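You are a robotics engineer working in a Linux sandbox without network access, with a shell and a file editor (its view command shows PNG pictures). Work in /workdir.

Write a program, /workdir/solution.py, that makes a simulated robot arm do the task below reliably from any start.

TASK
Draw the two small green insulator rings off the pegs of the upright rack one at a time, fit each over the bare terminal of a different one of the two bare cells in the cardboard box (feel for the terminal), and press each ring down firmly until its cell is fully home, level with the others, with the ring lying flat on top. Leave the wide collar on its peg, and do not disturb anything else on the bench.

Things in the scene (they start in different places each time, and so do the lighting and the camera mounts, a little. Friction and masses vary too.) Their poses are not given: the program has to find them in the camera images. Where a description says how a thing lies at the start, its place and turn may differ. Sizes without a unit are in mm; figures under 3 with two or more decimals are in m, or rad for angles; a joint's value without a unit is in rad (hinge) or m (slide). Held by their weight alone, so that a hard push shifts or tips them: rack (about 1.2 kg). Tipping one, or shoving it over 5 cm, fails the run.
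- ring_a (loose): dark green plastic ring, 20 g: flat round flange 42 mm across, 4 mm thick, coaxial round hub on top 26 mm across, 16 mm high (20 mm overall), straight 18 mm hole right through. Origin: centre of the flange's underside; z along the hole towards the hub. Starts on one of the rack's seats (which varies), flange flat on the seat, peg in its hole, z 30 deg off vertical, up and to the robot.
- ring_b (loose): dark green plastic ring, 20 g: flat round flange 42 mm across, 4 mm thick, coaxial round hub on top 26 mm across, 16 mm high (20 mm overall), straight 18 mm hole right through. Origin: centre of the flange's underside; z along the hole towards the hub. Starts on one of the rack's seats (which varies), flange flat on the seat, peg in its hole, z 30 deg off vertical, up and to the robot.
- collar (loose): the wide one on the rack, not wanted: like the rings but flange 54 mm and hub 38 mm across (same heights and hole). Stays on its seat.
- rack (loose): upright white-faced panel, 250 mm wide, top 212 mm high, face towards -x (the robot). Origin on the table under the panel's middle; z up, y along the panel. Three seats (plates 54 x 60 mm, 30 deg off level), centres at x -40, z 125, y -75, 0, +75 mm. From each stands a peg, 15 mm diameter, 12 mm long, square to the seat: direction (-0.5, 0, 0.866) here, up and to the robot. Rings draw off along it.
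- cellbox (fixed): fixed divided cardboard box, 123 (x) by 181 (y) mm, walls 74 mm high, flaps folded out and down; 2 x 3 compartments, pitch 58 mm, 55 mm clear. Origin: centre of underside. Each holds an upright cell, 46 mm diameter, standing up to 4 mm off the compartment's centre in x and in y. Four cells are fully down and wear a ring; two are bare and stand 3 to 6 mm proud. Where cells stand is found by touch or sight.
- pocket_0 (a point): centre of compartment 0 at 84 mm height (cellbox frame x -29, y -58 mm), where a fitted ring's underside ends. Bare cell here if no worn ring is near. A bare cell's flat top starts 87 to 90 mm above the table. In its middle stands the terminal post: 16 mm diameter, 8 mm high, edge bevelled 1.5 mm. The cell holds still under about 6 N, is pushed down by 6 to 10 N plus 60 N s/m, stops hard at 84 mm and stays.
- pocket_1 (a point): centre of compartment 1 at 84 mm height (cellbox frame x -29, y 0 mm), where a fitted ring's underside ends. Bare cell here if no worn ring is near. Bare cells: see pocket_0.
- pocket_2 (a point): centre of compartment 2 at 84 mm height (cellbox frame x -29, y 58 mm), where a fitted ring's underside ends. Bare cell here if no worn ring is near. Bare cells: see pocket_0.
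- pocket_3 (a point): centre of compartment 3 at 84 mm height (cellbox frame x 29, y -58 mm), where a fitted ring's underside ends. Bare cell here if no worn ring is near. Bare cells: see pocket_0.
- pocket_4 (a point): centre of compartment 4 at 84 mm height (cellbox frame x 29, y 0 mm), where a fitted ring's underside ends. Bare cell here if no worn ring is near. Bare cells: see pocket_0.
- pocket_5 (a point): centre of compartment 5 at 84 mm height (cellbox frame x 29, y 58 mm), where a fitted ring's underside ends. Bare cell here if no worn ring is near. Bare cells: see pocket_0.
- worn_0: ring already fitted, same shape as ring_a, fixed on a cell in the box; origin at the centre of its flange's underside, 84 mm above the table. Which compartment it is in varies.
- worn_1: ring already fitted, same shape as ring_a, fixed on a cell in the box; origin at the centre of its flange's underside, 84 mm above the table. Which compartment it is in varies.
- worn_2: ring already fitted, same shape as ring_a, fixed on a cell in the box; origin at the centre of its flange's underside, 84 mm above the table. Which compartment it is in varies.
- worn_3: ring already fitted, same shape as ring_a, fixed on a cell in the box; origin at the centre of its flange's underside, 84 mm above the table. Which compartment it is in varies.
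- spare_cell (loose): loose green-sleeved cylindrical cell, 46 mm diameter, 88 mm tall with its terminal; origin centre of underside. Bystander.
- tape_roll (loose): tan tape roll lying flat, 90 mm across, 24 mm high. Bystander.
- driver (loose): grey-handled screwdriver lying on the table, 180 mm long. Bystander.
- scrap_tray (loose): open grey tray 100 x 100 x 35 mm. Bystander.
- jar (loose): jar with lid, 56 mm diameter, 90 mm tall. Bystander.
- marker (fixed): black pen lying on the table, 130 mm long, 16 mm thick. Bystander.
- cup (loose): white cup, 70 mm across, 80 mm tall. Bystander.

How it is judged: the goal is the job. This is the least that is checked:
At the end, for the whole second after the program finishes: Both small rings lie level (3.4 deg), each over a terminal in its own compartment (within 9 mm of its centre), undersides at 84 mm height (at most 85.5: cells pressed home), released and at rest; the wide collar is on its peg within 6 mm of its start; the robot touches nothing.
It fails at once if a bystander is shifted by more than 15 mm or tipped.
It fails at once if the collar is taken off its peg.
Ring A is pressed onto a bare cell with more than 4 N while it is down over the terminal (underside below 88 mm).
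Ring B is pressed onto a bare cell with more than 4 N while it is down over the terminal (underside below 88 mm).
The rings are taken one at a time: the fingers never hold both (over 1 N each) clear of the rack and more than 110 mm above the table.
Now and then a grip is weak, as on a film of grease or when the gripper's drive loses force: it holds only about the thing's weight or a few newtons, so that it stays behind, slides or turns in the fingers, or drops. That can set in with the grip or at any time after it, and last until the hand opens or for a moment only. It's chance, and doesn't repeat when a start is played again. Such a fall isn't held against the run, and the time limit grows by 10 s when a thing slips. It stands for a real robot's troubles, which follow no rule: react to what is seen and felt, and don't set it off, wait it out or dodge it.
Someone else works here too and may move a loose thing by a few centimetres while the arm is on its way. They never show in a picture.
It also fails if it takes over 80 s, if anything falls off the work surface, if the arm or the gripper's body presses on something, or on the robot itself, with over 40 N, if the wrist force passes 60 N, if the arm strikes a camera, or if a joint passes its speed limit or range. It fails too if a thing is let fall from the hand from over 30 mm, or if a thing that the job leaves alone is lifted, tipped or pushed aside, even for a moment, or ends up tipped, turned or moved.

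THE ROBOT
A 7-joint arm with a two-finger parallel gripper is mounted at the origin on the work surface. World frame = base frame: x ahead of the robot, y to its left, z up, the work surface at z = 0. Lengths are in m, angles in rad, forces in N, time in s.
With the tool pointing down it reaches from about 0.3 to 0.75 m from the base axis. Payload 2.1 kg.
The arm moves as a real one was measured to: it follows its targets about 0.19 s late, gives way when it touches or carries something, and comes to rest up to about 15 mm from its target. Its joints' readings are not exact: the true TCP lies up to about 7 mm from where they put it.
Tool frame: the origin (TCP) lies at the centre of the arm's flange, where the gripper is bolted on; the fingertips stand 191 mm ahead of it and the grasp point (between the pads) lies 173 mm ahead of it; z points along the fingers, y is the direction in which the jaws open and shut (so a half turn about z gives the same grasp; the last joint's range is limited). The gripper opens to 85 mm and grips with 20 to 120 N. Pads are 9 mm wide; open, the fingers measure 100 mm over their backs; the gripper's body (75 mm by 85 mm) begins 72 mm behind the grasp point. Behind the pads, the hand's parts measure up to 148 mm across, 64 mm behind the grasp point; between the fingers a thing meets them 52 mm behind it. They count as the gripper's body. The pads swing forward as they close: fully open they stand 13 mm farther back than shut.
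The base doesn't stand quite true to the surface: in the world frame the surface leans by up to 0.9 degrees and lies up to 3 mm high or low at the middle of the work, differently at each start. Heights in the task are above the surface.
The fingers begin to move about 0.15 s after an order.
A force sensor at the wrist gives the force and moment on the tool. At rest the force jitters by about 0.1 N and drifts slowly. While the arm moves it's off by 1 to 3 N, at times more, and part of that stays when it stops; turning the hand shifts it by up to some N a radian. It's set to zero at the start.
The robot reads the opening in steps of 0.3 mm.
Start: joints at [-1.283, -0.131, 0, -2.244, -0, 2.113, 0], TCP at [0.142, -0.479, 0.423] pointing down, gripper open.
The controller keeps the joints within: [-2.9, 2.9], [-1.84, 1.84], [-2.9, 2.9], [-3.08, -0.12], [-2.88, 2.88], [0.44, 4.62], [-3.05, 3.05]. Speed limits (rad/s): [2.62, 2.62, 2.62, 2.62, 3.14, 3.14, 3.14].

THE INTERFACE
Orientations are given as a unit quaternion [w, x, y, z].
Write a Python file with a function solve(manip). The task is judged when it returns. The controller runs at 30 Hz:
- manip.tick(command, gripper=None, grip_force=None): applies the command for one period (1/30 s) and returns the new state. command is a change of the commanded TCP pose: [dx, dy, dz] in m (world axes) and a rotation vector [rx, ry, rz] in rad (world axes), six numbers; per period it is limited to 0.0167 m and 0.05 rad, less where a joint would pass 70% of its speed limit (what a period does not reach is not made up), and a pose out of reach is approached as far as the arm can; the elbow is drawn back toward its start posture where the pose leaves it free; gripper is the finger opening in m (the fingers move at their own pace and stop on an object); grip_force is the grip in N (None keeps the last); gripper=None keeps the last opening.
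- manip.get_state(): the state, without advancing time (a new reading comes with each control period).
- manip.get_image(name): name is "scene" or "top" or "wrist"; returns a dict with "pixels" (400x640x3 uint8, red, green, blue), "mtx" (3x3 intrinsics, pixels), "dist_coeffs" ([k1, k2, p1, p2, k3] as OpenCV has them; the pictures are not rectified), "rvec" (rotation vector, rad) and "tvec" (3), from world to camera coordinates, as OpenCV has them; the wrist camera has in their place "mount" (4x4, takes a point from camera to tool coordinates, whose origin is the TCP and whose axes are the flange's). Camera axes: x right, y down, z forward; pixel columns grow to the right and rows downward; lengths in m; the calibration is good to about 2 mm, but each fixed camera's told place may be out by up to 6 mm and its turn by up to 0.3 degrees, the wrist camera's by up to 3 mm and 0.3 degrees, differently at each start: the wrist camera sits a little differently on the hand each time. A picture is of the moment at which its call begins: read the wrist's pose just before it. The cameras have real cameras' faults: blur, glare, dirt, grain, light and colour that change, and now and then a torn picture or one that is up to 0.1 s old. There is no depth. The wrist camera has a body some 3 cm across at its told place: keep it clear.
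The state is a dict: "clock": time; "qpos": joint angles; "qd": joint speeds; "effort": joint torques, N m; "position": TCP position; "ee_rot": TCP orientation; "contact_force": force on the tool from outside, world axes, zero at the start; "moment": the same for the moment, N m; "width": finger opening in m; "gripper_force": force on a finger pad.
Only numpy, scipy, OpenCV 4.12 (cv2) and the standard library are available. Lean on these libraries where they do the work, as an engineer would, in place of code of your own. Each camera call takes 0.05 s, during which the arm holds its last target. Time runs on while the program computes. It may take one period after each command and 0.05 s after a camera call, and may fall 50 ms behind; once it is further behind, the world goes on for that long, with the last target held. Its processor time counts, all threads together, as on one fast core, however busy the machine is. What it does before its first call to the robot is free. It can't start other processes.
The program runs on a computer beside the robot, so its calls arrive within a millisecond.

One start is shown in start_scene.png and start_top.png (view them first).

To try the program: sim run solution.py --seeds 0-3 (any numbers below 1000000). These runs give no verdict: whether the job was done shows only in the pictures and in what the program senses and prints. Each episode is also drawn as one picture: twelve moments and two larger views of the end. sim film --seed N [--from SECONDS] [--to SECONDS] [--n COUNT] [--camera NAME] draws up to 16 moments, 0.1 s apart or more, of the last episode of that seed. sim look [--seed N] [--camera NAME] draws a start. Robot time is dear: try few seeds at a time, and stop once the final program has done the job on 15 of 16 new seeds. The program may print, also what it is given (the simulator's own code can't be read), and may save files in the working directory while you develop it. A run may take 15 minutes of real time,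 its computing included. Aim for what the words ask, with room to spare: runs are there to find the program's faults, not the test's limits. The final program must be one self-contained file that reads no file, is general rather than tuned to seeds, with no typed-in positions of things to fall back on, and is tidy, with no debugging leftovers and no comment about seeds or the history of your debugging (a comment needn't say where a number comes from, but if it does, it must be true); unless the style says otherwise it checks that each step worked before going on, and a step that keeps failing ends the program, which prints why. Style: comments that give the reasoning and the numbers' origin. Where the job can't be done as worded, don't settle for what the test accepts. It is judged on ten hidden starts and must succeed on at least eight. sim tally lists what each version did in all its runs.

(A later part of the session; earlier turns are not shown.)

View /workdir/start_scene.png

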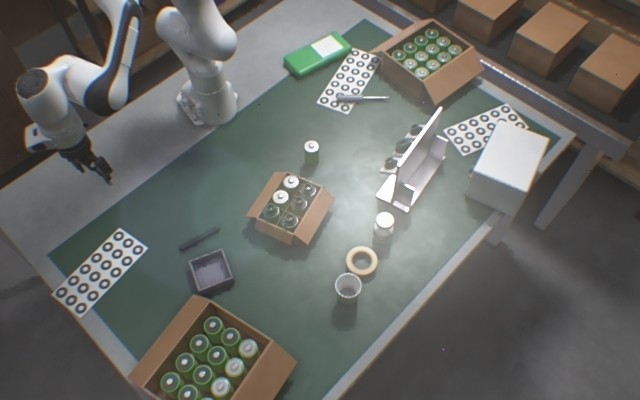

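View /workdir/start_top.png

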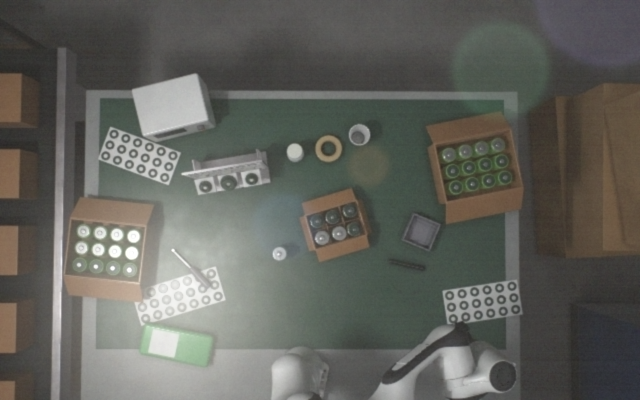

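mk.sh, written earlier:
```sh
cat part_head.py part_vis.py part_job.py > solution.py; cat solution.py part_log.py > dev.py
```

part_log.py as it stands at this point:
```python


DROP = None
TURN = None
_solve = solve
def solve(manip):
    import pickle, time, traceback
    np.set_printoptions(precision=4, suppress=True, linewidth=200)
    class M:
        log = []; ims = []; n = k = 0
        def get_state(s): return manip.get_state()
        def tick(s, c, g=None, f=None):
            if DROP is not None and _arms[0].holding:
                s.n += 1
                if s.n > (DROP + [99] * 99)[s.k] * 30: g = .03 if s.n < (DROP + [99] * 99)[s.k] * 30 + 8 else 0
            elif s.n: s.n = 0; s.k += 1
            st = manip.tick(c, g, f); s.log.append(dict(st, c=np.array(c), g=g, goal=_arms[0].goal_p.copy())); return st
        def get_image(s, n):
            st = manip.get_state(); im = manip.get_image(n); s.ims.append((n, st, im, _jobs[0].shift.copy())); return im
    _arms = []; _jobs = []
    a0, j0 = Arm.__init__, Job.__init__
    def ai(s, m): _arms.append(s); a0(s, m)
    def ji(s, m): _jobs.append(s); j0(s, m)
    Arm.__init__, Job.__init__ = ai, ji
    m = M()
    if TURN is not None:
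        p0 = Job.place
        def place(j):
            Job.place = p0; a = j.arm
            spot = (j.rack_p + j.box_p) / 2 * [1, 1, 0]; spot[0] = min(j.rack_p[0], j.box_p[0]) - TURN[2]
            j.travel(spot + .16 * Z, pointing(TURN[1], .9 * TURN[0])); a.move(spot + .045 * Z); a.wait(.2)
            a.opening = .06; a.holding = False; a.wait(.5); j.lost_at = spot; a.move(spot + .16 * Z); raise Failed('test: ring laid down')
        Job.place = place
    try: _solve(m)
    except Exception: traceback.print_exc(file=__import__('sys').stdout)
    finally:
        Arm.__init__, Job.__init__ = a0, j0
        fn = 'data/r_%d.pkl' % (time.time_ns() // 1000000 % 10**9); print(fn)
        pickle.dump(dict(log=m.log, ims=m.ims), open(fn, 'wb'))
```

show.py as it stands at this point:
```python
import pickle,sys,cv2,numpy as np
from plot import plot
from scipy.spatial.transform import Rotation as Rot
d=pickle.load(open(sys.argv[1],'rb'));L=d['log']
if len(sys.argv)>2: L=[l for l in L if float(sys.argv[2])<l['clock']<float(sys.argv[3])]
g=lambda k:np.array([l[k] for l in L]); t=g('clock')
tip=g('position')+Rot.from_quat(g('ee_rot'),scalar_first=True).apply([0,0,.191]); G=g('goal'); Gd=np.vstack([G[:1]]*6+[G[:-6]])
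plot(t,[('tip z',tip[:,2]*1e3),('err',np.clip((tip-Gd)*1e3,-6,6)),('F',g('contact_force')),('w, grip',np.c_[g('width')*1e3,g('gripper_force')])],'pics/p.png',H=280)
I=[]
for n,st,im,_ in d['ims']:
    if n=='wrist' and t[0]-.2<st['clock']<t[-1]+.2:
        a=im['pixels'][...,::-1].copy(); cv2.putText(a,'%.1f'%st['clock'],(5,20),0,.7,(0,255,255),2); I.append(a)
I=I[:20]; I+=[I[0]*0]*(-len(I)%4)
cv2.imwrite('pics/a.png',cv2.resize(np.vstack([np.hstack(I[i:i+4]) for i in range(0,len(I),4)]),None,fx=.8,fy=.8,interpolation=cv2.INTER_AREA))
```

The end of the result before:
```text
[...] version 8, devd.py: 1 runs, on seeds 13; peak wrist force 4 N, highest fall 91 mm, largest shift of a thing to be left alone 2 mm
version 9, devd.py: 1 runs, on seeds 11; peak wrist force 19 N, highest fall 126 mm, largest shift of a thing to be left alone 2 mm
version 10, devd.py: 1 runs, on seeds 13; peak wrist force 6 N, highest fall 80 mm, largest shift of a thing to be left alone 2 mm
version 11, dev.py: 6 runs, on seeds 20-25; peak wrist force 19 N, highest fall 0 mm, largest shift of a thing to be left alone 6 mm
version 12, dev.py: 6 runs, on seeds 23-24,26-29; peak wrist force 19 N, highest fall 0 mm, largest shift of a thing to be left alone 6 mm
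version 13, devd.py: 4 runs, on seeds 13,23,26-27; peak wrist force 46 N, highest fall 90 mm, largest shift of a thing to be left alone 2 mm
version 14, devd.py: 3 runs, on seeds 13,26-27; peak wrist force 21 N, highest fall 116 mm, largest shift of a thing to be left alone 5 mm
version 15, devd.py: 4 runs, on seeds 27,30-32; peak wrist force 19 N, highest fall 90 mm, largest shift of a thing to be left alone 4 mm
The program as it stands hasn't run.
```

```bash
cd /workdir && python3 - <<'E'
s=open('part_log.py').read()
s=s.replace("    try: _solve(m)\n","    ends = [manip.get_image('top'), manip.get_image('scene')]\n    try: _solve(m)\n")
s=s.replace("        Arm.__init__, Job.__init__ = a0, j0\n","        Arm.__init__, Job.__init__ = a0, j0\n        try: ends += [manip.get_image('top'), manip.get_image('scene')]\n        except BaseException: pass\n")
s=s.replace("dict(log=m.log, ims=m.ims)","dict(log=m.log, ims=m.ims, ends=ends)")
open('part_log.py','w').write(s)
E
sh mk.sh; sim run dev.py --seeds 24 | sed 's/np.float..//g; s/array//g'; sim tally | tail -3; sim --help
```

```text
seed 24: ran (40.69 s, 0.29 s of it while the program computed)
  peaks (forces smoothed over 0.04 s; joint_speed as a share of its limit): {'wrist_N': 17.4, 'joint_speed': 0.37}
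  printed:
    DBG bench 0.801369121848491 0.7677699746677434
    DBG box [11.0844 12.7943 11.0362 11.1273 12.8113 10.9875] [(([ 0.5083, -0.1802,  0.0959]), (0.023000075974119974), (0.9583333333333334)), (([ 0.4534, -0.175 ,  0.095 ]), (0.023000060383308454), (0.9375))]
    DBG tops 5.517862936283008
    DBG tops 3.4488926565376525
    DBG cal [ 3.9024 -3.2187  0.    ] [23.3123 23.1388 23.4661 23.3108] [0.875  0.7083 0.9583 0.8958]
    DBG collar [0.7284 0.3276 0.5086]
    DBG rack 0.5930301990919015 0.728448275862069 [ 0.0088 -0.0056  0.0064]
    DBG hover 0.6939655172413793 [ 0.3563  0.2586 -0.6338]
    DBG seat 0.5043364 0.8154273523643083 [-2. -0.  2.]
    DBG touch True [0.2618 0.1987 0.1706]
    DBG gripped [ 1.6072 -0.4449] 0.6851851851851852
    DBG cellB [-0.2156  0.7901 -0.    ] 0.7666666666666667
    DBG flat [0.3051 0.1269] 0.7777777777777778 0.025749601071284944
    DBG down [ 0.2615 -0.1814  0.7681] [-0.7387  0.2596  3.2763]
    DBG loose [-1.3087  0.3944 -1.8404] [-1.319   0.2284  4.7798]
    DBG pressed -4.609199904508171 [-0.4717  0.3709 16.9821] True
    DBG hover 0.625 [ 1.1122  0.8542 -1.1119]
    DBG seat 0.42361 0.8237160871875009 [-2. -0.  2.]
    DBG touch True [-0.2375 -0.4845 -0.5383]
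    DBG gripped [ 1.07   -0.3629] 0.7037037037037037
    DBG cellB [-0.7261 -0.2907 -0.    ] 0.7333333333333333
    DBG flat [ 0.3067 -0.0182] 0.7037037037037037 0.04357730953783665
    DBG down [ 0.1445 -0.0797  1.514 ] [-0.3856  0.031   2.8158]
    DBG loose [-1.156   0.3898 -1.3552] [-1.2376  0.1663  5.7538]
    DBG pressed -6.413262050159657 [-0.3622  0.279  17.1202] True
    data/r_216811086.pkl
seed 24 drawn, picture: /workdir/pics/film_51_24.png
1 run
version 15, devd.py: 4 runs, on seeds 27,30-32; peak wrist force 19 N, highest fall 90 mm, largest shift of a thing to be left alone 4 mm
version 16, dev.py: 1 runs, on seeds 24; peak wrist force 17 N, highest fall 0 mm, largest shift of a thing to be left alone 5 mm
The program as it stands hasn't run.
usage: sim [-h] {run,look,film,tally} ...

positional arguments:
  {run,look,film,tally}

options:
  -h, --help            show this help message and exit
```

```bash
cd /workdir && cat > diff.py <<'E'
import pickle,sys,cv2,numpy as np
d=pickle.load(open(sys.argv[1],'rb'))['ends']
rows=[]
for a,b in ((d[0],d[2]),(d[1],d[3])):
    f=lambda im:(lambda g:g-cv2.GaussianBlur(g,(0,0),6))(cv2.GaussianBlur(np.log(im['pixels'].astype(np.float32).mean(2)+8),(0,0),.7))
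    A,B=f(a),f(b)
    rows.append(np.clip(128+np.dstack([A,B,B])*350,0,255).astype(np.uint8))
cv2.imwrite('pics/d.png',cv2.resize(np.vstack(rows),None,fx=2,fy=2,interpolation=cv2.INTER_CUBIC))
E
python3 diff.py data/r_216811086.pkl
```

View /workdir/pics/d.png

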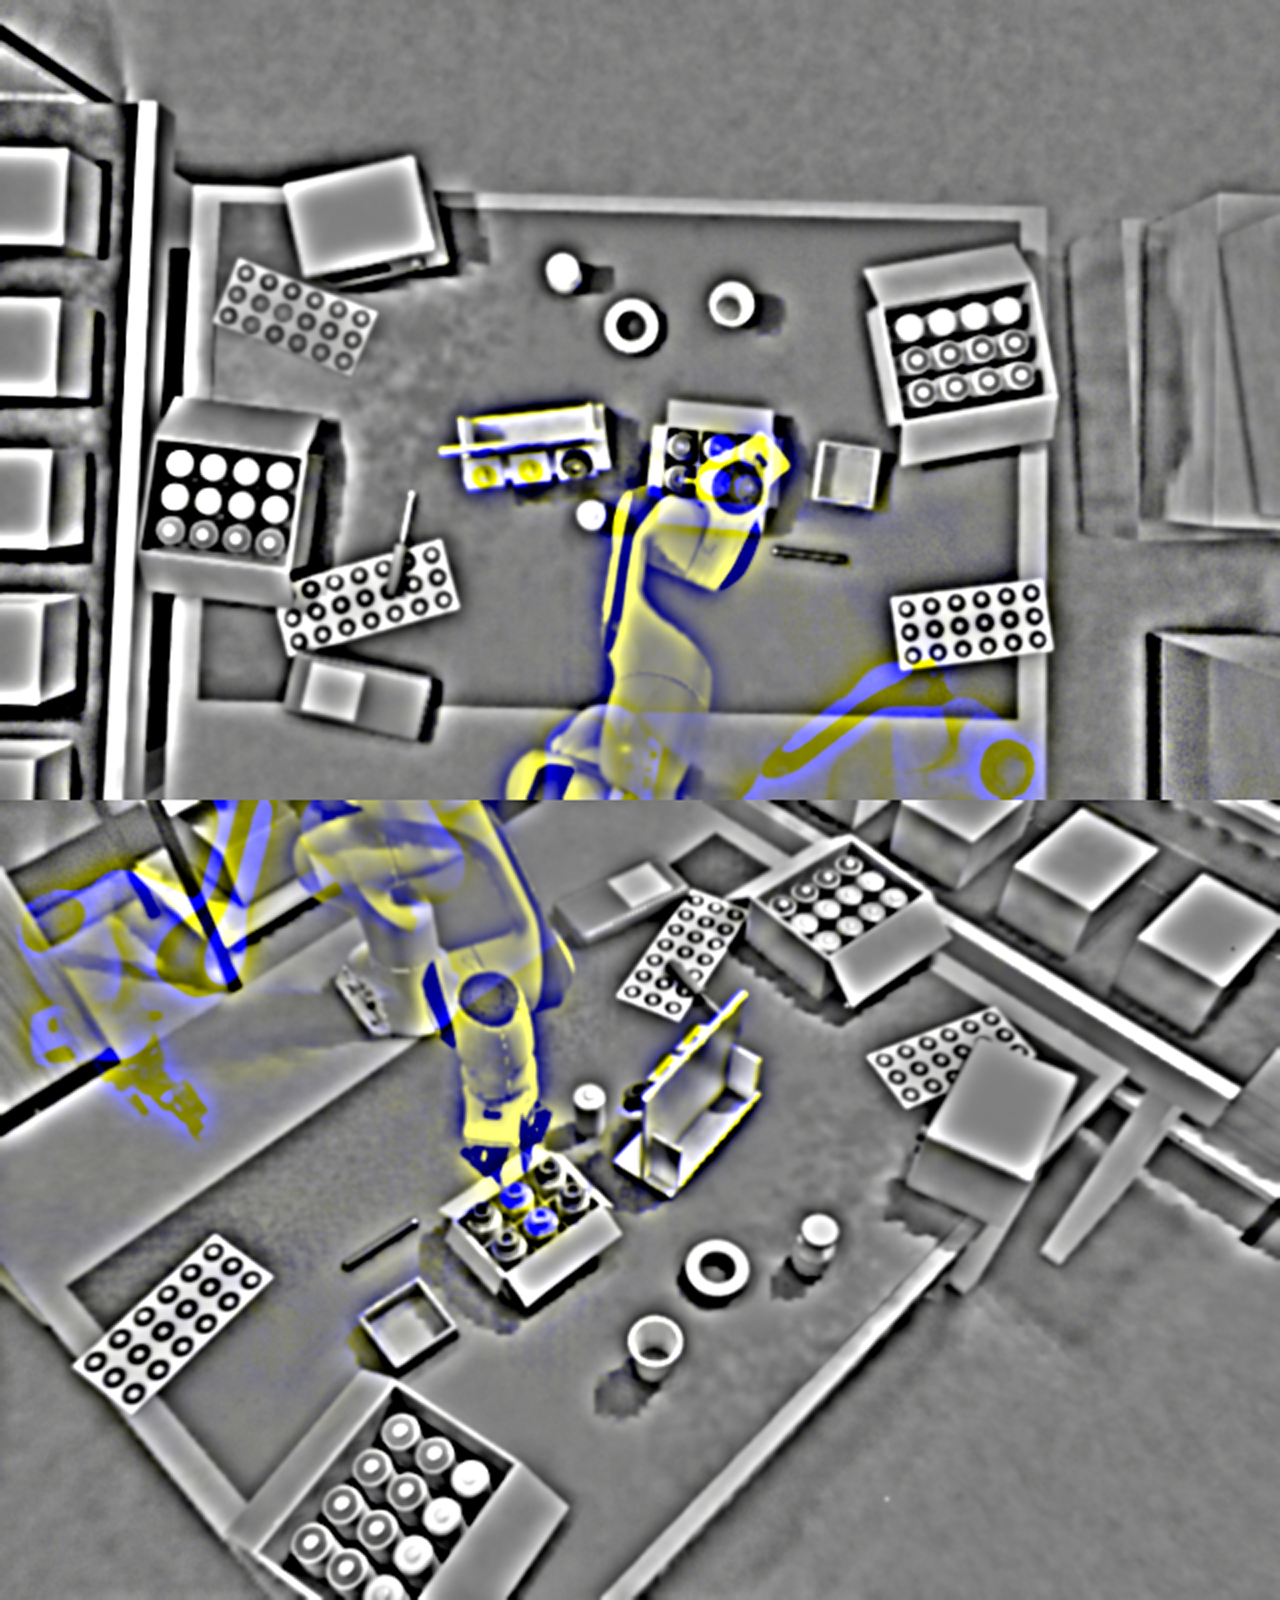

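```bash
cd /workdir && cat > fl.py <<'E'
import pickle,sys,numpy as np
import matplotlib; matplotlib.use('Agg'); import matplotlib.pyplot as plt
from scipy.spatial.transform import Rotation as Rot
L=pickle.load(open(sys.argv[1],'rb'))['log']
t=np.array([s['clock'] for s in L]);R=Rot.from_quat([s['ee_rot'] for s in L],scalar_first=True)
p=np.array([s['position'] for s in L])+R.apply([0,0,.191]);F=np.array([s['contact_force'] for s in L]);g=np.array([s['goal'] for s in L])
w=np.array([s['width'] for s in L]);gf=np.array([s['gripper_force'] for s in L])
on=[i for i in range(1,len(t)) if gf[i]>5 and gf[i-1]<=5 and w[i]>.02 and p[i,2]>.11]
fig,ax=plt.subplots(3,len(on),figsize=(16,10),squeeze=False)
for k,i in enumerate(on):
    s=slice(i-70,i+45); Ri=R[i].inv()
    ax[0,k].plot(t[s],Ri.apply(F[s]-F[i-50]),'.-');ax[0,k].legend('xyz');ax[0,k].grid()
    ax[1,k].plot(t[s],Ri.apply(p[s]-p[i])*1e3,'.-');ax[1,k].set_prop_cycle(None);ax[1,k].plot(t[s],Ri.apply(g[s]-p[i])*1e3,'--');ax[1,k].set_ylim(-8,5);ax[1,k].grid()
    ax[2,k].plot(t[s],w[s]*1e3,t[s],gf[s]);ax[2,k].grid()
plt.tight_layout();plt.savefig('pics/p.png',dpi=80)
E
python3 fl.py data/r_216811086.pkl
```

View /workdir/pics/p.png

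```text
Traceback (most recent call last):
  File "/workdir/fl.py", line 2, in <module>
    import matplotlib; matplotlib.use('Agg'); import matplotlib.pyplot as plt
    ^^^^^^^^^^^^^^^^^
ModuleNotFoundError: No module named 'matplotlib'
```

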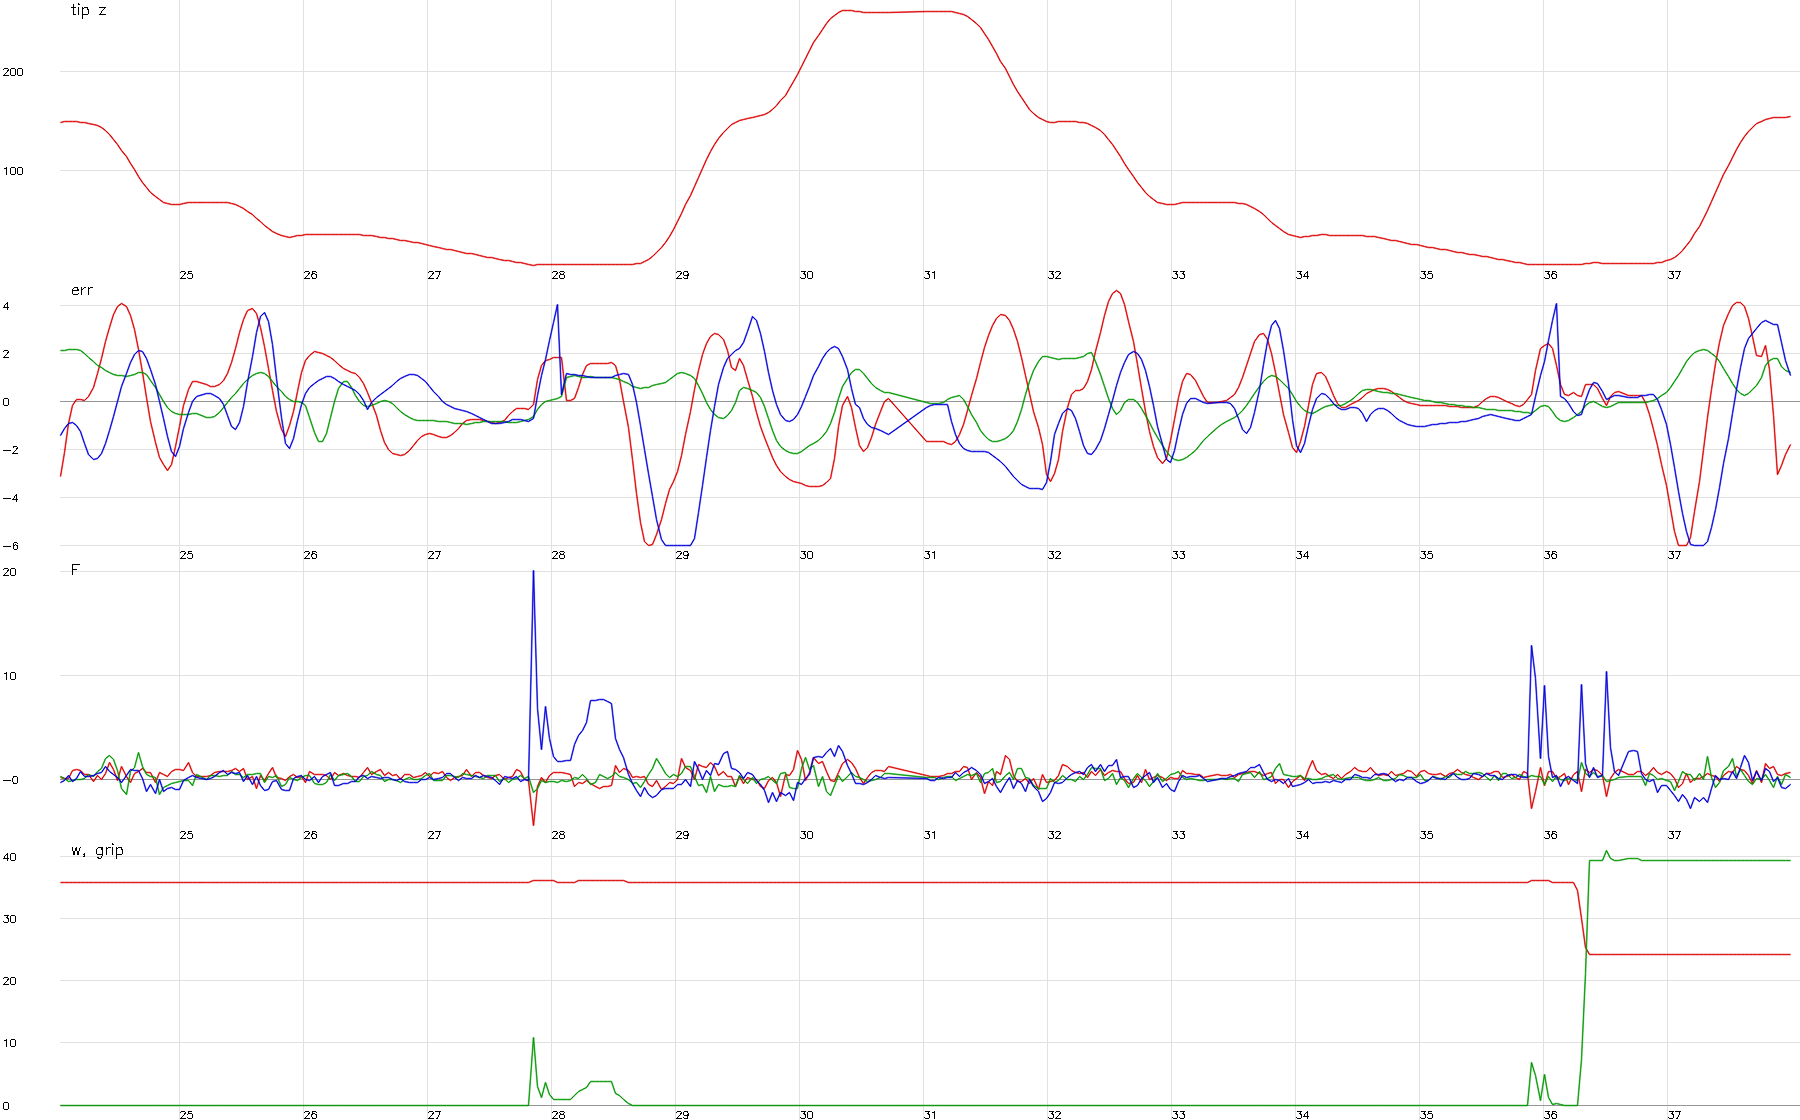

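```bash
cd /workdir && cat > fl.py <<'E'
import pickle,sys,numpy as np
from scipy.spatial.transform import Rotation as Rot
np.set_printoptions(precision=1,suppress=True,linewidth=200,formatter={'float':lambda x:'%5.1f'%x})
L=pickle.load(open(sys.argv[1],'rb'))['log']
t=np.array([s['clock'] for s in L]);R=Rot.from_quat([s['ee_rot'] for s in L],scalar_first=True)
p=np.array([s['position'] for s in L])+R.apply([0,0,.191]);F=np.array([s['contact_force'] for s in L]);g=np.array([s['goal'] for s in L])
w=np.array([s['width'] for s in L]);gf=np.array([s['gripper_force'] for s in L])
on=[i for i in range(1,len(t)) if gf[i]>15 and gf[i-1]<=15 and w[i]>.02 and w[i]<.03 and p[i,2]>.11]
a,b=(int(x) for x in sys.argv[2:4]) if len(sys.argv)>2 else (28,36)
for i in on:
    Ri=R[i].inv(); print()
    for j in range(i-a,i+b): print('%.2f'%t[j],'F',Ri.apply(F[j]-F[i-40:i-30].mean(0)),'p',Ri.apply(p[j]-p[i])*1e3,'g',Ri.apply(g[j]-p[i])*1e3,'%.1f %.0f'%(w[j]*1e3,gf[j]))
E
python3 fl.py data/r_216811086.pkl
```

```text

15.24 F [  0.3   0.6  -0.2] p [ -0.5  -1.4  -8.9] g [ -0.6  -1.4  -5.2] 35.9 0
15.28 F [  0.7   0.1  -0.2] p [ -0.5  -1.5  -8.1] g [ -0.6  -1.4  -4.5] 35.9 0
15.31 F [  0.2   0.2  -0.5] p [ -0.6  -1.6  -7.3] g [ -0.6  -1.4  -3.7] 35.9 0
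15.34 F [  0.3  -0.0  -0.2] p [ -0.7  -1.8  -6.5] g [ -0.6  -1.4  -3.0] 35.9 0
15.38 F [ -0.1   0.5  -0.1] p [ -0.7  -1.9  -5.8] g [ -0.6  -1.4  -2.3] 35.9 0
15.41 F [  0.0   0.1   0.2] p [ -0.8  -1.9  -5.1] g [ -0.6  -1.4  -1.5] 35.9 0
15.44 F [  0.3  -0.3   0.0] p [ -0.8  -1.8  -4.3] g [ -0.6  -1.4  -0.8] 35.9 0
15.47 F [  0.1  -0.4  -0.1] p [ -0.7  -1.7  -3.6] g [ -0.6  -1.4  -0.1] 35.9 0
15.51 F [  0.2  -0.1  -0.0] p [ -0.7  -1.6  -2.9] g [ -0.6  -1.4   0.7] 35.9 0
15.54 F [  0.3  -0.1  -0.3] p [ -0.6  -1.5  -2.2] g [ -0.6  -1.4   1.4] 35.9 0
15.57 F [ -0.1   0.1   0.2] p [ -0.6  -1.4  -1.4] g [ -0.6  -1.4   2.1] 35.9 0
15.61 F [  0.3   0.1   0.2] p [ -0.6  -1.3  -0.7] g [ -0.6  -1.4   2.9] 35.9 0
15.64 F [  0.2   0.3   0.1] p [ -0.6  -1.3   0.0] g [ -0.6  -1.4   3.6] 35.9 0
15.68 F [  0.3   0.0  -0.0] p [ -0.6  -1.3   0.8] g [ -0.6  -1.4   4.3] 35.9 0
15.71 F [ -0.7  -0.2  -7.6] p [ -0.3  -1.2   1.4] g [ -0.6  -1.4   5.1] 36.1 4
15.74 F [ -0.9   0.1  -5.5] p [  0.3  -1.2   1.6] g [ -0.6  -1.4   1.3] 36.1 3
15.78 F [ -0.1  -0.0  -4.8] p [  0.7  -1.2   1.9] g [ -0.6  -1.4   1.1] 36.1 2
15.81 F [ -0.3  -0.7  -4.4] p [  1.0  -1.1   2.0] g [ -0.6  -1.4   0.8] 36.1 2
15.84 F [ -0.1  -0.4  -1.4] p [  1.0  -1.1   1.9] g [ -0.6  -1.4   0.4] 36.1 1
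15.88 F [  0.0   0.0  -0.1] p [  0.7  -0.9   1.8] g [ -0.6  -1.4   0.2] 35.9 0
15.91 F [ -0.1   0.7  -0.2] p [  0.2  -0.6   1.8] g [ -0.6  -1.4   0.2] 35.9 0
15.94 F [ -0.0   0.3  -0.4] p [ -0.3  -0.3   1.6] g [ -0.6  -1.4   0.2] 35.9 0
15.97 F [ -0.2   0.4   0.0] p [ -0.6   0.1   1.5] g [ -0.6  -1.4   0.2] 35.9 0
16.01 F [ -0.0   0.7   0.1] p [ -0.7   0.2   1.3] g [ -0.6  -1.4   0.2] 35.9 0
16.04 F [ -0.0   0.2   0.1] p [ -0.7   0.2   1.1] g [ -0.6  -1.4   0.2] 35.9 0
16.07 F [ -0.1   0.4  -0.2] p [ -0.6   0.0   0.9] g [ -0.6  -1.4   0.2] 34.5 0
16.11 F [ -0.2   0.2  -0.2] p [ -0.5  -0.0   0.6] g [ -0.6  -1.4   0.2] 30.0 0
16.14 F [ -2.1  -0.5  -9.0] p [ -0.4  -0.0   0.4] g [ -0.6  -1.4   0.2] 25.3 13
16.18 F [ -0.2   0.3   0.1] p [  0.0   0.0   0.0] g [ -0.6  -1.4   0.2] 23.9 41
16.21 F [ -0.2   0.3  -0.1] p [  0.1   0.0  -0.2] g [ -0.6  -1.4   0.2] 23.9 41
16.24 F [  0.2   0.3  -0.2] p [ -0.0  -0.0  -0.2] g [ -0.6  -1.4   0.2] 23.9 41
16.27 F [  0.3   0.3   0.4] p [ -0.4  -0.3  -0.1] g [ -0.6  -1.4   0.2] 23.9 41
16.31 F [  0.4   0.2   0.3] p [ -0.4  -0.6   0.1] g [ -0.6  -1.4   0.2] 23.9 41
16.34 F [  1.4   0.3   0.1] p [ -0.5  -0.9   0.2] g [ -0.6  -1.4   0.2] 23.9 41
16.38 F [  0.7  -0.1   0.5] p [ -0.4  -0.9   0.2] g [ -0.6  -1.4   0.2] 23.9 41
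16.41 F [  0.1   0.0   0.4] p [ -0.3  -0.8   0.1] g [ -0.6  -1.4   0.2] 23.9 41
16.49 F [  0.2   0.3   0.1] p [ -0.3  -0.7   0.1] g [ -0.6  -1.4   0.0] 23.9 41
16.52 F [ -0.0   0.3   0.2] p [ -0.3  -0.7   0.1] g [ -0.6  -1.4  -0.4] 23.9 41
16.56 F [  0.1   0.3   0.3] p [ -0.3  -0.8   0.1] g [ -0.6  -1.4  -1.2] 23.9 41
16.59 F [  0.2   0.4   0.4] p [ -0.4  -0.8   0.1] g [ -0.6  -1.4  -2.5] 23.9 41
16.62 F [  0.2   0.3   0.6] p [ -0.4  -0.8   0.0] g [ -0.6  -1.4  -4.2] 23.9 41
16.66 F [  0.1   0.2   0.5] p [ -0.4  -0.8  -0.1] g [ -0.6  -1.4  -6.3] 23.9 41
16.69 F [  0.2   0.0   0.5] p [ -0.4  -0.9  -0.3] g [ -0.6  -1.4  -8.8] 23.9 41
16.73 F [  0.3   0.1   0.2] p [ -0.4  -1.0  -0.7] g [ -0.6  -1.4 -11.5] 23.9 41
16.76 F [  0.1   0.3   0.5] p [ -0.4  -1.1  -1.3] g [ -0.6  -1.4 -14.2] 23.9 41
16.79 F [  0.3   0.4   0.9] p [ -0.4  -1.1  -2.2] g [ -0.6  -1.4 -16.9] 23.9 41
16.82 F [  0.5   0.4   1.1] p [ -0.4  -1.1  -3.3] g [ -0.6  -1.4 -19.4] 23.9 41
16.86 F [  0.9   0.4   0.7] p [ -0.4  -1.1  -4.7] g [ -0.6  -1.4 -21.5] 23.9 41
16.89 F [  0.6   1.1   1.7] p [ -0.4  -1.1  -6.5] g [ -0.6  -1.4 -23.2] 23.9 41
16.93 F [ -0.1   1.6   0.3] p [ -0.4  -1.0  -8.5] g [ -0.6  -1.4 -24.5] 23.9 41
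16.96 F [ -0.6   1.2   0.1] p [ -0.4  -1.0 -10.7] g [ -0.6  -1.4 -25.3] 23.9 41
16.99 F [ -1.0   1.6   0.5] p [ -0.4  -1.1 -13.0] g [ -0.6  -1.4 -25.7] 23.9 41
17.02 F [ -0.2   0.2   0.8] p [ -0.4  -1.2 -15.4] g [ -0.6  -1.4 -25.8] 23.9 41
17.06 F [ -0.4   1.1   0.6] p [ -0.3  -1.4 -17.7] g [ -2.4  -1.4 -27.9] 23.9 41
17.09 F [ -0.4   0.3   0.2] p [ -0.2  -1.6 -19.9] g [ -4.4  -1.0 -30.1] 23.9 41
17.12 F [ -0.2  -0.3  -0.1] p [ -0.1  -1.7 -22.0] g [ -6.4  -0.3 -32.3] 23.9 41
17.16 F [ -0.2  -0.4  -0.3] p [ -0.3  -1.7 -23.9] g [ -8.5   0.7 -34.5] 23.9 41
17.19 F [  0.4   0.4   0.1] p [ -1.0  -1.5 -25.6] g [-10.6   2.1 -36.7] 23.9 41
17.23 F [ -0.3  -0.4   0.2] p [ -2.0  -1.2 -27.2] g [-12.7   3.9 -39.0] 23.9 41
17.26 F [ -0.0  -0.2   0.2] p [ -3.5  -0.5 -28.7] g [-14.8   6.2 -41.2] 23.9 41
17.29 F [ -0.6  -0.0   0.4] p [ -5.4   0.3 -30.2] g [-16.9   9.0 -43.4] 23.9 41
17.32 F [  0.3  -0.5   0.2] p [ -7.6   1.4 -31.7] g [-19.0  12.2 -45.5] 23.9 41
17.36 F [ -0.4  -1.2   1.1] p [ -9.9   2.8 -33.4] g [-21.0  16.0 -47.5] 23.9 41
17.39 F [ -1.5  -0.6   1.1] p [-12.4   4.5 -35.1] g [-23.0  20.3 -49.5] 23.9 41

28.49 F [  0.1  -0.0  -0.1] p [ -1.2  -1.5  -8.8] g [ -0.9  -0.8  -5.1] 35.9 0
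28.52 F [ -0.1   0.0  -0.0] p [ -1.2  -1.5  -8.0] g [ -0.9  -0.8  -4.3] 35.9 0
28.56 F [  0.3   0.4   0.3] p [ -1.2  -1.4  -7.3] g [ -0.9  -0.8  -3.6] 35.9 0
28.59 F [  0.4   0.4  -0.2] p [ -1.2  -1.4  -6.5] g [ -0.9  -0.8  -2.9] 35.9 0
28.62 F [  0.5   0.1   0.3] p [ -1.2  -1.4  -5.8] g [ -0.9  -0.8  -2.1] 35.9 0
28.66 F [  0.1   0.3   0.2] p [ -1.3  -1.4  -5.0] g [ -0.9  -0.8  -1.4] 35.9 0
28.69 F [  0.5   0.3   0.0] p [ -1.3  -1.3  -4.3] g [ -0.9  -0.8  -0.7] 35.9 0
28.73 F [ -0.0   0.7   0.1] p [ -1.2  -1.3  -3.6] g [ -0.9  -0.8   0.1] 35.9 0
28.76 F [ -0.5   0.2  -0.1] p [ -1.2  -1.3  -2.8] g [ -0.9  -0.8   0.8] 35.9 0
28.79 F [ -0.1  -0.0  -0.0] p [ -1.2  -1.3  -2.1] g [ -0.9  -0.8   1.5] 35.9 0
28.82 F [  0.3  -0.1   0.1] p [ -1.2  -1.3  -1.4] g [ -0.9  -0.8   2.3] 35.9 0
28.86 F [  0.3  -0.0   0.1] p [ -1.2  -1.3  -0.7] g [ -0.9  -0.8   3.0] 35.9 0
28.89 F [  0.1  -0.2   0.0] p [ -1.2  -1.3   0.1] g [ -0.9  -0.8   3.7] 35.9 0
28.93 F [  0.2   0.2  -0.0] p [ -1.2  -1.3   0.8] g [ -0.9  -0.8   4.5] 35.9 0
28.96 F [ -1.1   1.2  -9.3] p [ -1.2  -1.3   1.5] g [ -0.9  -0.8   5.2] 36.1 5
28.99 F [  0.0  -0.1  -3.2] p [ -0.4  -1.4   1.8] g [ -0.9  -0.8   1.5] 36.1 1
29.02 F [ -0.1  -0.4  -6.0] p [  0.1  -1.5   2.2] g [ -0.9  -0.8   1.2] 36.1 3
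29.06 F [  0.4  -1.4  -4.9] p [  0.5  -1.5   2.5] g [ -0.9  -0.8   0.9] 36.1 2
29.09 F [ -0.1  -1.2  -3.6] p [  0.7  -1.5   2.5] g [ -0.9  -0.8   0.6] 35.9 2
29.12 F [  0.2  -0.8   0.1] p [  0.7  -1.4   2.3] g [ -0.9  -0.8   0.4] 35.9 0
29.16 F [  0.1  -0.2  -0.1] p [  0.4  -0.7   2.0] g [ -0.9  -0.8   0.3] 35.9 0
29.19 F [ -0.1   0.1  -0.1] p [ -0.0   0.2   1.7] g [ -0.9  -0.8   0.3] 35.9 0
29.23 F [ -0.2   0.1  -0.3] p [ -0.3   0.8   1.4] g [ -0.9  -0.8   0.3] 35.9 0
29.26 F [ -0.8   1.0  -0.2] p [ -0.3   1.0   1.2] g [ -0.9  -0.8   0.3] 35.9 0
29.29 F [  0.1   0.5   0.1] p [ -0.2   1.0   1.0] g [ -0.9  -0.8   0.3] 35.9 0
29.32 F [  0.1   0.4  -0.1] p [ -0.1   0.8   0.9] g [ -0.9  -0.8   0.3] 34.5 0
29.36 F [ -0.1   0.2  -0.0] p [ -0.2   0.5   0.7] g [ -0.9  -0.8   0.3] 30.0 0
29.39 F [  0.2   1.3  -6.7] p [ -0.3   0.2   0.4] g [ -0.9  -0.8   0.3] 25.3 13
29.43 F [  0.7   0.1   0.2] p [  0.0   0.0   0.0] g [ -0.9  -0.8   0.3] 23.6 41
29.46 F [  0.0   0.5   0.0] p [  0.1  -0.1  -0.2] g [ -0.9  -0.8   0.3] 23.6 40
29.49 F [  0.5   0.3   0.6] p [ -0.0  -0.3  -0.2] g [ -0.9  -0.8   0.3] 23.6 40
29.52 F [  0.8   0.4   0.4] p [ -0.4  -0.4  -0.1] g [ -0.9  -0.8   0.3] 23.6 40
29.56 F [  0.8   0.3   0.6] p [ -0.5  -0.7  -0.0] g [ -0.9  -0.8   0.3] 23.6 40
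29.59 F [  1.4   0.4   0.6] p [ -0.5  -0.9   0.0] g [ -0.9  -0.8   0.3] 23.6 40
29.62 F [  0.3  -0.2   0.6] p [ -0.3  -0.9   0.0] g [ -0.9  -0.8   0.3] 23.6 40
29.66 F [ -0.0   0.1   0.8] p [ -0.3  -0.6   0.0] g [ -0.9  -0.8   0.3] 23.6 40
29.74 F [  0.8   0.2   0.3] p [ -0.4  -0.4   0.1] g [ -0.9  -0.8   0.2] 23.6 40
29.77 F [  1.1   0.3   0.4] p [ -0.5  -0.5   0.1] g [ -0.9  -0.8  -0.2] 23.6 40
29.81 F [  1.1   0.1   0.6] p [ -0.5  -0.5   0.1] g [ -0.9  -0.8  -1.1] 23.6 40
29.84 F [  0.5  -0.3   0.7] p [ -0.4  -0.5   0.0] g [ -0.9  -0.8  -2.3] 23.6 40
29.88 F [  0.6  -0.1   0.8] p [ -0.4  -0.3  -0.1] g [ -0.9  -0.8  -4.0] 23.6 40
29.91 F [  0.7  -0.4   1.0] p [ -0.4  -0.0  -0.4] g [ -0.9  -0.8  -6.2] 23.6 40
29.94 F [  0.9  -0.5   0.7] p [ -0.3   0.1  -0.7] g [ -0.9  -0.8  -8.6] 23.6 40
29.98 F [  0.7  -0.5   0.9] p [ -0.2   0.1  -1.2] g [ -0.9  -0.8 -11.3] 23.6 40
30.01 F [  1.0  -1.0   1.2] p [ -0.3   0.1  -1.9] g [ -0.9  -0.8 -14.1] 23.6 40
30.04 F [  1.6  -0.4   1.1] p [ -0.4   0.0  -2.8] g [ -0.9  -0.8 -16.7] 23.6 40
30.07 F [  1.5  -0.5   0.7] p [ -0.4   0.0  -4.0] g [ -0.9  -0.8 -19.2] 23.6 40
30.11 F [  1.4  -0.1   0.6] p [ -0.3   0.1  -5.5] g [ -0.9  -0.8 -21.3] 23.6 40
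30.14 F [  1.0   0.2   0.8] p [ -0.3   0.2  -7.1] g [ -0.9  -0.8 -23.1] 23.6 40
30.18 F [  0.8   0.6   0.2] p [ -0.3   0.4  -9.0] g [ -0.9  -0.8 -24.3] 23.6 40
30.21 F [  1.0   0.8   0.1] p [ -0.5   0.7 -11.0] g [ -0.9  -0.8 -25.1] 23.6 40
30.24 F [  1.0   0.4  -0.3] p [ -0.8   1.1 -13.1] g [ -0.9  -0.8 -25.6] 23.6 40
30.27 F [  0.3   0.2  -0.3] p [ -1.0   1.3 -15.2] g [ -0.9  -0.8 -25.7] 23.6 40
30.31 F [  0.2   0.4  -0.6] p [ -1.1   1.3 -17.4] g [ -1.8  -0.8 -26.8] 23.6 40
30.34 F [ -0.0   0.5  -0.1] p [ -1.0   1.1 -19.4] g [ -2.7  -0.7 -27.9] 23.6 40
30.38 F [  0.3   0.0  -1.1] p [ -1.0   0.8 -21.4] g [ -3.6  -0.6 -29.0] 23.6 40
30.41 F [  0.3   0.7  -0.7] p [ -1.0   0.5 -23.1] g [ -4.5  -0.3 -30.1] 23.6 40
30.44 F [ -0.2   0.2  -0.5] p [ -1.3   0.3 -24.7] g [ -5.5   0.0 -31.3] 23.6 40
30.48 F [  0.3  -0.3  -0.6] p [ -1.7   0.1 -26.0] g [ -6.5   0.5 -32.5] 23.6 40
30.51 F [  0.4  -0.3   0.1] p [ -2.4   0.1 -27.2] g [ -7.5   1.0 -33.7] 23.6 40
30.54 F [  0.5   0.0   0.1] p [ -3.2   0.2 -28.3] g [ -8.6   1.6 -34.9] 23.6 40
30.57 F [  0.7   0.4   0.4] p [ -4.2   0.5 -29.3] g [ -9.6   2.4 -36.2] 23.6 40
30.61 F [  0.3  -0.3   1.0] p [ -5.4   0.9 -30.3] g [-10.7   3.2 -37.4] 23.6 40
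30.64 F [ -0.2  -0.0   0.9] p [ -6.6   1.4 -31.3] g [-11.8   4.2 -38.7] 23.6 40
```

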